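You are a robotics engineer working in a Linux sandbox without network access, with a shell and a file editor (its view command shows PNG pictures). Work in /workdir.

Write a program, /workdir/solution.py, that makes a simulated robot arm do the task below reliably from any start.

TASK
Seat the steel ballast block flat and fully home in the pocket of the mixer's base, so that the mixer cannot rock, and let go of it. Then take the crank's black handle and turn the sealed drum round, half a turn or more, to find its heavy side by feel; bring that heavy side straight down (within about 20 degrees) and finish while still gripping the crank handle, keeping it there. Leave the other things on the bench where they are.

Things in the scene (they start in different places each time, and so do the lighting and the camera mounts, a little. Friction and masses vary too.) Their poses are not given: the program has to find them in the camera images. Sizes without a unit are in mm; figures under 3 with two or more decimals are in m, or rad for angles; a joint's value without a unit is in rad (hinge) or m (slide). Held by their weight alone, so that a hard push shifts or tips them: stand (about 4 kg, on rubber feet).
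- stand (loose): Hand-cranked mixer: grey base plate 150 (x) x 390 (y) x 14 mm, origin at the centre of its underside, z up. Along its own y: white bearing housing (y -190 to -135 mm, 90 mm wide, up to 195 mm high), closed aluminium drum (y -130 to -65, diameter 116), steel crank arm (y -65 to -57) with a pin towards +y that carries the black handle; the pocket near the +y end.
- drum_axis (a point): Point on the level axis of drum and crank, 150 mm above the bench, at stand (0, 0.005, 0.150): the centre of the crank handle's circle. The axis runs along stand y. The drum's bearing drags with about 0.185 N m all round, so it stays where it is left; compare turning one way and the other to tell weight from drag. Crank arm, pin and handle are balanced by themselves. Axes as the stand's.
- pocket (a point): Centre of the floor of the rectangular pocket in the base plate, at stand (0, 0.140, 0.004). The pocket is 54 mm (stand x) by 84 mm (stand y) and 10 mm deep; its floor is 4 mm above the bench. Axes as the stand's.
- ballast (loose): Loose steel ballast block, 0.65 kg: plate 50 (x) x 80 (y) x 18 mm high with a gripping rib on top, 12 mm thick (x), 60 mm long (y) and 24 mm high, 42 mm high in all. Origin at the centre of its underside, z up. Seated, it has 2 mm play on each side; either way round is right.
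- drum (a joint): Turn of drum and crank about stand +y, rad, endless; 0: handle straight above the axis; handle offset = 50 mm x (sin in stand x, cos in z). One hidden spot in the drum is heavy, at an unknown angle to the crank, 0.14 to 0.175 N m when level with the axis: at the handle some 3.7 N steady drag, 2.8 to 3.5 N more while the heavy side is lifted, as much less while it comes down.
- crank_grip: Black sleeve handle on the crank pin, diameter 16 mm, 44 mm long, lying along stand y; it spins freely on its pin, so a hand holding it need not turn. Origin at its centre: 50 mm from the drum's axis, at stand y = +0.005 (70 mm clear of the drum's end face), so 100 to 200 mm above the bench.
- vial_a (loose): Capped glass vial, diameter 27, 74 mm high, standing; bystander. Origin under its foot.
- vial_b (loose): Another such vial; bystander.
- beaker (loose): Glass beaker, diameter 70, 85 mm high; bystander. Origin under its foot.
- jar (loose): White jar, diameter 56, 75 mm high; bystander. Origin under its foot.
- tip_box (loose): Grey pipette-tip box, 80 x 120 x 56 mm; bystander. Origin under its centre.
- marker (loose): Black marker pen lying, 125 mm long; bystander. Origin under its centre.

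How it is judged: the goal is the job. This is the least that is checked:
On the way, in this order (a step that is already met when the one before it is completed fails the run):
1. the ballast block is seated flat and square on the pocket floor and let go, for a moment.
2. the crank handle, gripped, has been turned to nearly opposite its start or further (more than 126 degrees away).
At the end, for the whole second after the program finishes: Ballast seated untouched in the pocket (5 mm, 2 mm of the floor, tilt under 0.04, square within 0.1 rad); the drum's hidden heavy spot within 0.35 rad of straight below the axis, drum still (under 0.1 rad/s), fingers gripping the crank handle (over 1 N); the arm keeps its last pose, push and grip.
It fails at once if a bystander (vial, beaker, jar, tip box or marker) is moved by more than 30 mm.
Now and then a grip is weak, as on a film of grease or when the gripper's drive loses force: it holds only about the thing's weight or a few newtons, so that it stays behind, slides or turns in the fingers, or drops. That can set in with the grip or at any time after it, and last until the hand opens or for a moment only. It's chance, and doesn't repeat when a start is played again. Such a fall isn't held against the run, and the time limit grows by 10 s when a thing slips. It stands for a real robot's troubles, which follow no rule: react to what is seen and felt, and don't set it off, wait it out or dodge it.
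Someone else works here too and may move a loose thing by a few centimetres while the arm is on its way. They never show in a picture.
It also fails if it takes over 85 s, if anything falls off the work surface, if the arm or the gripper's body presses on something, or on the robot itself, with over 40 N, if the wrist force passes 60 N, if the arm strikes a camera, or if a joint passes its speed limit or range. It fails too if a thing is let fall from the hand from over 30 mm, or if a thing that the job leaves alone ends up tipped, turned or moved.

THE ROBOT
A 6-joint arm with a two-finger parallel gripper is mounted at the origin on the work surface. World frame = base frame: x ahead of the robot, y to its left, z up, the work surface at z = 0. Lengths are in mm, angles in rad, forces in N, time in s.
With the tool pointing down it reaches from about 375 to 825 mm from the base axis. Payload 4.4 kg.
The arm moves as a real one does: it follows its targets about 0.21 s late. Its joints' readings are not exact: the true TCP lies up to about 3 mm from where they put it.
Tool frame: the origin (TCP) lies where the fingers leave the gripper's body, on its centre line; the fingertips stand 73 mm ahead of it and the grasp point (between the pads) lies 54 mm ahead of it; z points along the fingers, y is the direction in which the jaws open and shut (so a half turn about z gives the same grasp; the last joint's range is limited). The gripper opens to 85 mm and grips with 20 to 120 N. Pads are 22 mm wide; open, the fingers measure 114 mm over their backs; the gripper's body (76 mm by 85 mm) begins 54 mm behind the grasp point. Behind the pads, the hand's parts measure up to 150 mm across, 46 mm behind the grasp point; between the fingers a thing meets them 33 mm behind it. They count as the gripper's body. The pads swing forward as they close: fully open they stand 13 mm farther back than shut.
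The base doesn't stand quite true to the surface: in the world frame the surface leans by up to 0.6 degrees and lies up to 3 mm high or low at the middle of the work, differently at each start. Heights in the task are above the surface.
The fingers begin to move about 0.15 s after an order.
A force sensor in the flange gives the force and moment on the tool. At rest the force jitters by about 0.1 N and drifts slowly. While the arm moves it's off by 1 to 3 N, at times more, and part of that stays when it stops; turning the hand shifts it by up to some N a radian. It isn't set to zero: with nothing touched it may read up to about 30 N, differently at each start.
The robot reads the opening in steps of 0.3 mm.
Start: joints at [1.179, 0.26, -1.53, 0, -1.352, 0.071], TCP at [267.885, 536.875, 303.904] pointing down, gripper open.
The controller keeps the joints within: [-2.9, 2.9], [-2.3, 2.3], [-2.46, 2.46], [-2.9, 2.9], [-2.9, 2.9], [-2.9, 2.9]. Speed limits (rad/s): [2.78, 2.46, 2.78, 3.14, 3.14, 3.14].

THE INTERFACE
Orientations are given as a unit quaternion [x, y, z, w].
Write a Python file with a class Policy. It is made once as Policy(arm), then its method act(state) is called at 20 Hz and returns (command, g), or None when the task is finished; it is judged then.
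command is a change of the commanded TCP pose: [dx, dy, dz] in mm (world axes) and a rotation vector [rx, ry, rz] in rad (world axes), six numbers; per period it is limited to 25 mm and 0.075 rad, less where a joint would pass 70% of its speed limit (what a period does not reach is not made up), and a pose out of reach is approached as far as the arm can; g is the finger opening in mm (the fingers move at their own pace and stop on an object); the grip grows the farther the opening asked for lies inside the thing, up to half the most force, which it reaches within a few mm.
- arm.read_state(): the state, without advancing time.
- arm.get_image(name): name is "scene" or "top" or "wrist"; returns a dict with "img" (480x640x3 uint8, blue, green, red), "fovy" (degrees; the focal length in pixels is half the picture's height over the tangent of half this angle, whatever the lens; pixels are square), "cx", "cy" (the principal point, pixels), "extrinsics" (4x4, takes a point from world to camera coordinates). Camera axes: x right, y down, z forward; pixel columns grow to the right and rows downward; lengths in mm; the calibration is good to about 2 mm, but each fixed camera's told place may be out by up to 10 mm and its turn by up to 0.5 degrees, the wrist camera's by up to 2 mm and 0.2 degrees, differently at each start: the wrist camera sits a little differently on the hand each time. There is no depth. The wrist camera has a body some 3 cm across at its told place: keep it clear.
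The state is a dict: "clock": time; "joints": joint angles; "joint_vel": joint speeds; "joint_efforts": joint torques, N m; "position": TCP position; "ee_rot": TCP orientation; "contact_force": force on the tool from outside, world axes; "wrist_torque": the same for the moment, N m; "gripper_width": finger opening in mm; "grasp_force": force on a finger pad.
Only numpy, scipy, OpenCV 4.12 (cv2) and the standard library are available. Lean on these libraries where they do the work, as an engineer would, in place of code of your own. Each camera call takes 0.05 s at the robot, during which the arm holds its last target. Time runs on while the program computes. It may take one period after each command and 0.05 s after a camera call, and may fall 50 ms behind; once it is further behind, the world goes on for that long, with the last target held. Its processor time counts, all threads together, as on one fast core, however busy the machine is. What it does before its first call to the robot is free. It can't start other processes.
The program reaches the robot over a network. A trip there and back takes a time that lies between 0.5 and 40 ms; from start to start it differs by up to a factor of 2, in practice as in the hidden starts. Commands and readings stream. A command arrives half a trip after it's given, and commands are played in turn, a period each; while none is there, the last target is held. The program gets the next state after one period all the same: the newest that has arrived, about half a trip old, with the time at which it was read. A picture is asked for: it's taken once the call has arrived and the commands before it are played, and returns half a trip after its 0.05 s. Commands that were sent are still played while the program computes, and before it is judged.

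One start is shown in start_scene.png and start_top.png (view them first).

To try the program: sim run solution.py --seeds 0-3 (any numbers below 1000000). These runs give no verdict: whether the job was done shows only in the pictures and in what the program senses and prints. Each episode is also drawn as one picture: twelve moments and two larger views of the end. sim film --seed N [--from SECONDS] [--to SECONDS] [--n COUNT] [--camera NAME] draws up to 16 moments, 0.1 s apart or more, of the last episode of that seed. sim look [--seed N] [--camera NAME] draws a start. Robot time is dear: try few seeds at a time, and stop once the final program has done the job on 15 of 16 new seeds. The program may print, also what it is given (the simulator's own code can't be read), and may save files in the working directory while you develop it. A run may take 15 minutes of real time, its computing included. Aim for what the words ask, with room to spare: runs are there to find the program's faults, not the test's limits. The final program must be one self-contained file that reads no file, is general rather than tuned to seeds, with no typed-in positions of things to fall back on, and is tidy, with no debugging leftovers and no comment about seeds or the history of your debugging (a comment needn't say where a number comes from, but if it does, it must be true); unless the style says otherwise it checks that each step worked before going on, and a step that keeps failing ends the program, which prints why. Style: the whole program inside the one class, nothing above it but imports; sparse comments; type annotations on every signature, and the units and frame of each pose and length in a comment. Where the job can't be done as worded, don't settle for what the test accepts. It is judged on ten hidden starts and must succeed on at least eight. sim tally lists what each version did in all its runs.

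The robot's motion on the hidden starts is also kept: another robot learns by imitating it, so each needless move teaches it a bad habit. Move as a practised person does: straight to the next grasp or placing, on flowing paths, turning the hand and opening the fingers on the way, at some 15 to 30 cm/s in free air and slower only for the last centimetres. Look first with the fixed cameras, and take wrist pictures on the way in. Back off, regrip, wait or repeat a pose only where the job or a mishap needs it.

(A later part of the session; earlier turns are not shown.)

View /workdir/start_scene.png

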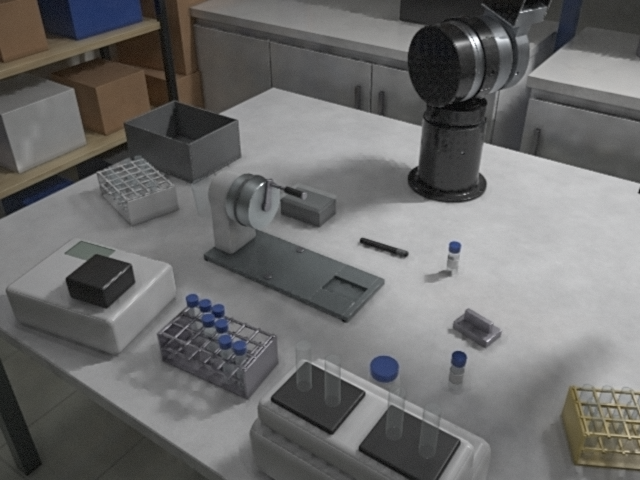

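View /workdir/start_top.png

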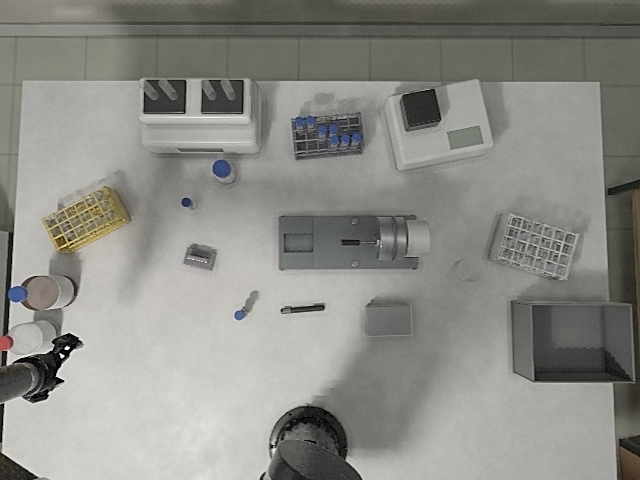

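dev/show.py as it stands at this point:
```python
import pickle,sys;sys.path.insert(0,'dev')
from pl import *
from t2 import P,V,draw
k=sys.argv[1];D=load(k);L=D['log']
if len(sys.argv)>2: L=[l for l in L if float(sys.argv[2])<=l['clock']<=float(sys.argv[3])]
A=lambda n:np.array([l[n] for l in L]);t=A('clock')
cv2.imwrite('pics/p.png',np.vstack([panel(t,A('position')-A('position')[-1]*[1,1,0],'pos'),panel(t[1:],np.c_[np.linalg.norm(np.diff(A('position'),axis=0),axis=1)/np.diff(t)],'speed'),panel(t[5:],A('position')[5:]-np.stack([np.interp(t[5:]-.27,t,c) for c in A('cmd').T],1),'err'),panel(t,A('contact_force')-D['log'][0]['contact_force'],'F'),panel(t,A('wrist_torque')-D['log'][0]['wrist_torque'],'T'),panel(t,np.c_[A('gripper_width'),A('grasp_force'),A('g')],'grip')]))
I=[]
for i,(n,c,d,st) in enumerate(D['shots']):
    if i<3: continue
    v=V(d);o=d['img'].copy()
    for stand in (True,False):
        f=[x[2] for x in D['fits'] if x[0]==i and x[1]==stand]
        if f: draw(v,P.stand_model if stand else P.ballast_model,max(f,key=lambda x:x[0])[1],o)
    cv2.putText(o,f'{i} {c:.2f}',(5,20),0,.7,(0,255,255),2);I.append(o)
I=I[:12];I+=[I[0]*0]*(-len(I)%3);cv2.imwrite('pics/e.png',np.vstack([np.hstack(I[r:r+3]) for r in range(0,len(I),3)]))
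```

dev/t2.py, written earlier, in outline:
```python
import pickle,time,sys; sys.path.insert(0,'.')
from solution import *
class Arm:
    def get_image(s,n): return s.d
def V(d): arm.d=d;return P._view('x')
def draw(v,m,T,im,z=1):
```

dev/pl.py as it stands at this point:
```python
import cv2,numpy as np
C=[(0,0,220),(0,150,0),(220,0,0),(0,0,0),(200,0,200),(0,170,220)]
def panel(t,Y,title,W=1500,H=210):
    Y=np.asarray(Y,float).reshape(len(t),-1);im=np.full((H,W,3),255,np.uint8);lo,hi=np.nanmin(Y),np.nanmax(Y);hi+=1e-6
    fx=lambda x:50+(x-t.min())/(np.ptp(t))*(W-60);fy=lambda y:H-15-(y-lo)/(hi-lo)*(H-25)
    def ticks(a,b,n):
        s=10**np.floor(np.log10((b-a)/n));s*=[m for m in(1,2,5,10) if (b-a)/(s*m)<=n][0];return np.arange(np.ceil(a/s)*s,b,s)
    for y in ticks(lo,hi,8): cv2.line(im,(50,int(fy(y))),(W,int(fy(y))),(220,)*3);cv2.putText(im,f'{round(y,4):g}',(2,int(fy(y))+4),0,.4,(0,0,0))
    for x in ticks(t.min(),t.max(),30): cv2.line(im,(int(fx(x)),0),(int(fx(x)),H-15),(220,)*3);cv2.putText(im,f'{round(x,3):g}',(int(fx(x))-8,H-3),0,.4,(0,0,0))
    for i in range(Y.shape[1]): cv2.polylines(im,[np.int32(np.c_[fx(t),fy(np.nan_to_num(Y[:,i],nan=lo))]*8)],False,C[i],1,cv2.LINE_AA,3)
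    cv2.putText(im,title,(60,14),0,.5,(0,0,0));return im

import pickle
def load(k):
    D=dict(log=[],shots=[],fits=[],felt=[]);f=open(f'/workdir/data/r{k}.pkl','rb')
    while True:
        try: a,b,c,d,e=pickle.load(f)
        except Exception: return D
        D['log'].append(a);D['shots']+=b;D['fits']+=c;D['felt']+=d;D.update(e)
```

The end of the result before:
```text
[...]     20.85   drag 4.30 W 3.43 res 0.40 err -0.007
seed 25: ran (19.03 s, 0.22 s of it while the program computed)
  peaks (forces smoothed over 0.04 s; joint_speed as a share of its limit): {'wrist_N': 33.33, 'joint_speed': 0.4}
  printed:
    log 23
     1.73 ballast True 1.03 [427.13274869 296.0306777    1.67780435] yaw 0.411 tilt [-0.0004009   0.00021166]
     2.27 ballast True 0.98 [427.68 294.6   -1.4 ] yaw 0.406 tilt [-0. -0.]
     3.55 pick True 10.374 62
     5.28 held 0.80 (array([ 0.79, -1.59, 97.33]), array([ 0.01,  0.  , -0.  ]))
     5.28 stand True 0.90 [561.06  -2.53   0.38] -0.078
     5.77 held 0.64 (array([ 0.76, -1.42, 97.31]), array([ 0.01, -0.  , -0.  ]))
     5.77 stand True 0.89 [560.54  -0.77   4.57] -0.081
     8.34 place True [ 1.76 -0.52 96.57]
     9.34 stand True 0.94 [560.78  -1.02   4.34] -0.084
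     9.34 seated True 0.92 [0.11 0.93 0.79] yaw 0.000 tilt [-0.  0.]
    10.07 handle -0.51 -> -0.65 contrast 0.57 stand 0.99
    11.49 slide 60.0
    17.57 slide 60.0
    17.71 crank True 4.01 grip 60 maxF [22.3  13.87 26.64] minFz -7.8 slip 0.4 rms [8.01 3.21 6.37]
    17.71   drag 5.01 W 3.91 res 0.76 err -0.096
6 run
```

```bash
cd /workdir; python3 dev/show.py 23 9 19; ls -t pics | head -12; cat > dev/t8.py <<'E'
import sys;sys.path.insert(0,'dev')
from t2 import *
from pl import load,panel
I=[]
for k in sys.argv[1:]:
    D=load(k);P.mount=D['mount'];i=len(D['shots'])-3;arm.d=D['shots'][i][2];P.state=D['shots'][i][3];v=P._wrist_view();S=D['stand'];an=np.linspace(-1.4,1.4,500);c=P._handle_contrast(v,S,P.AXIS+50*P._radial(an));a=an[c.argmax()];o=arm.d['img'].copy()
    for y in (-22,22):
        q=P._pixels(v,P._apply(S,P.AXIS+50*P._radial(a)+8*P._radial(np.linspace(0,6.28,30))+(0,y,0)));cv2.polylines(o,[np.int32(q*16)],True,(0,0,255),1,cv2.LINE_AA,4)
    I.append(np.vstack([cv2.resize(o[270:,180:390],None,fx=2,fy=2),panel(an,c,k,420,150)]))
cv2.imwrite('pics/z.png',np.hstack(I))
E
python3 dev/t8.py 23 19 18 12
```

View /workdir/pics/p.png

View /workdir/pics/z.png

```text
e.png
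p.png
film_39_25.png
film_39_24.png
film_39_23.png
film_39_22.png
film_39_21.png
film_39_20.png
film_33_9.png
film_32_9.png
film_31_10.png
film_30_10.png
```

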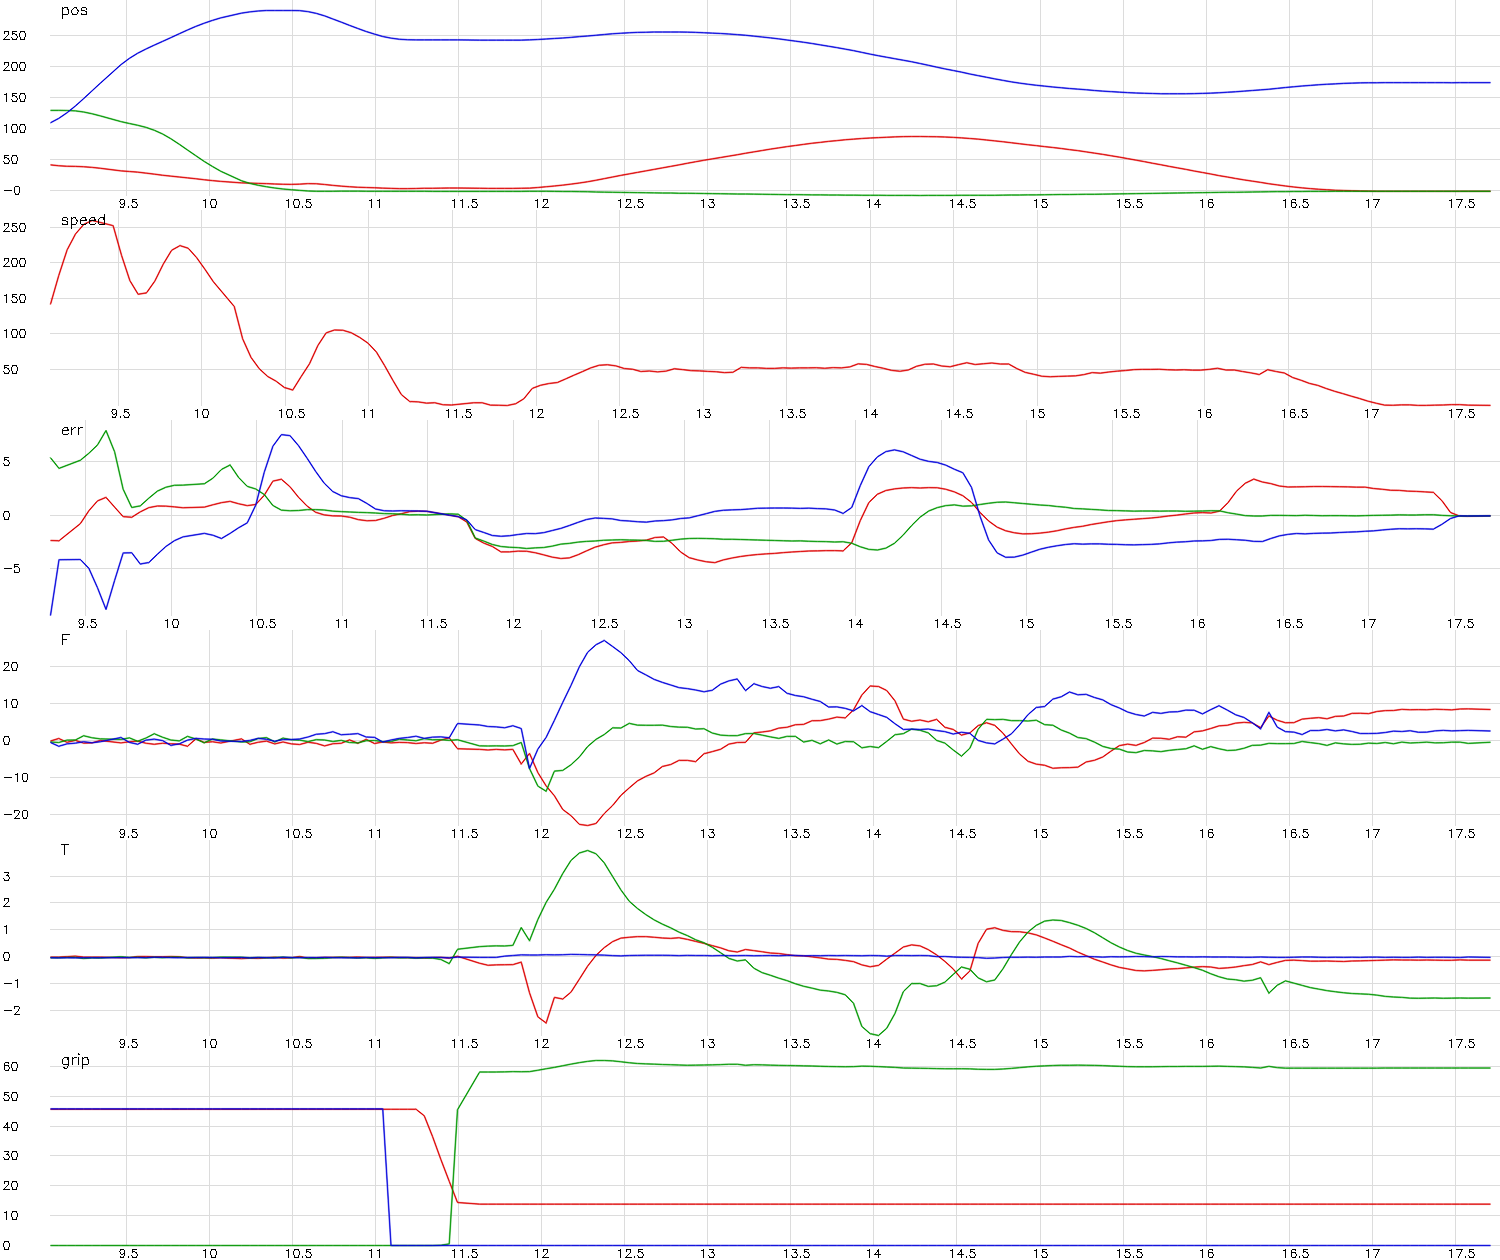

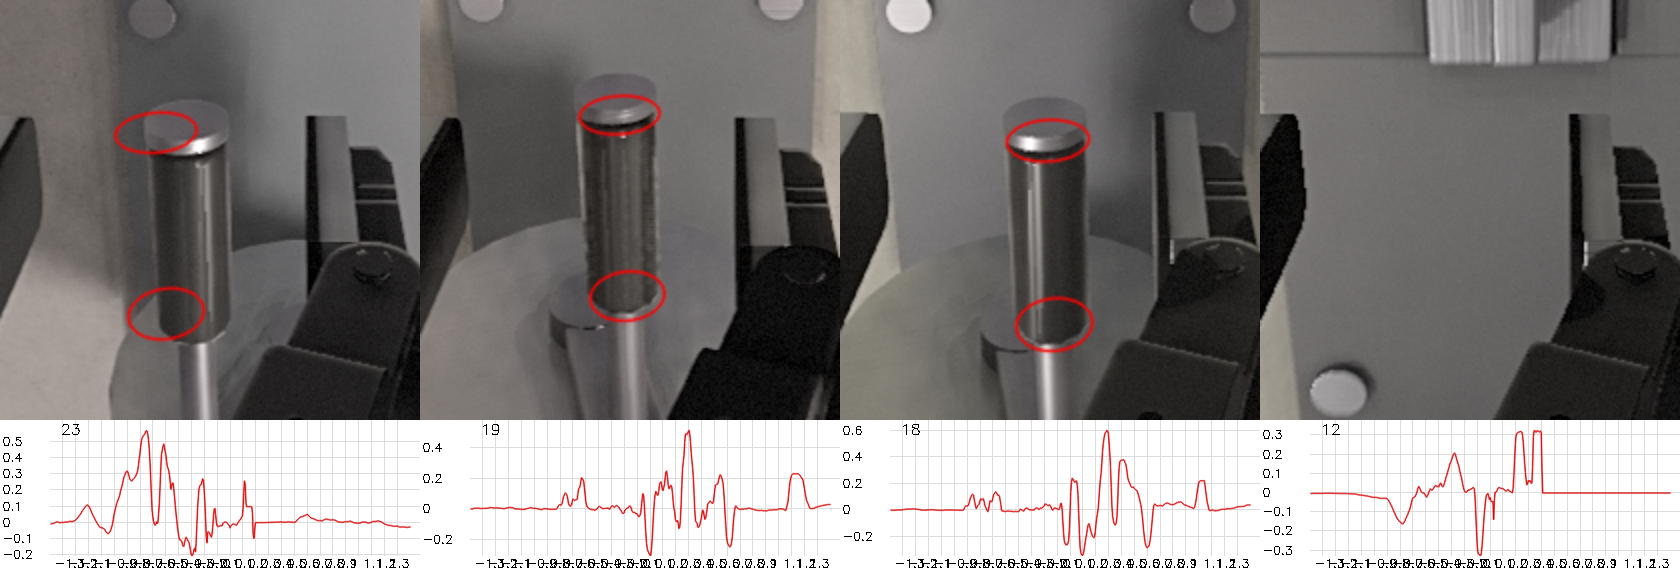

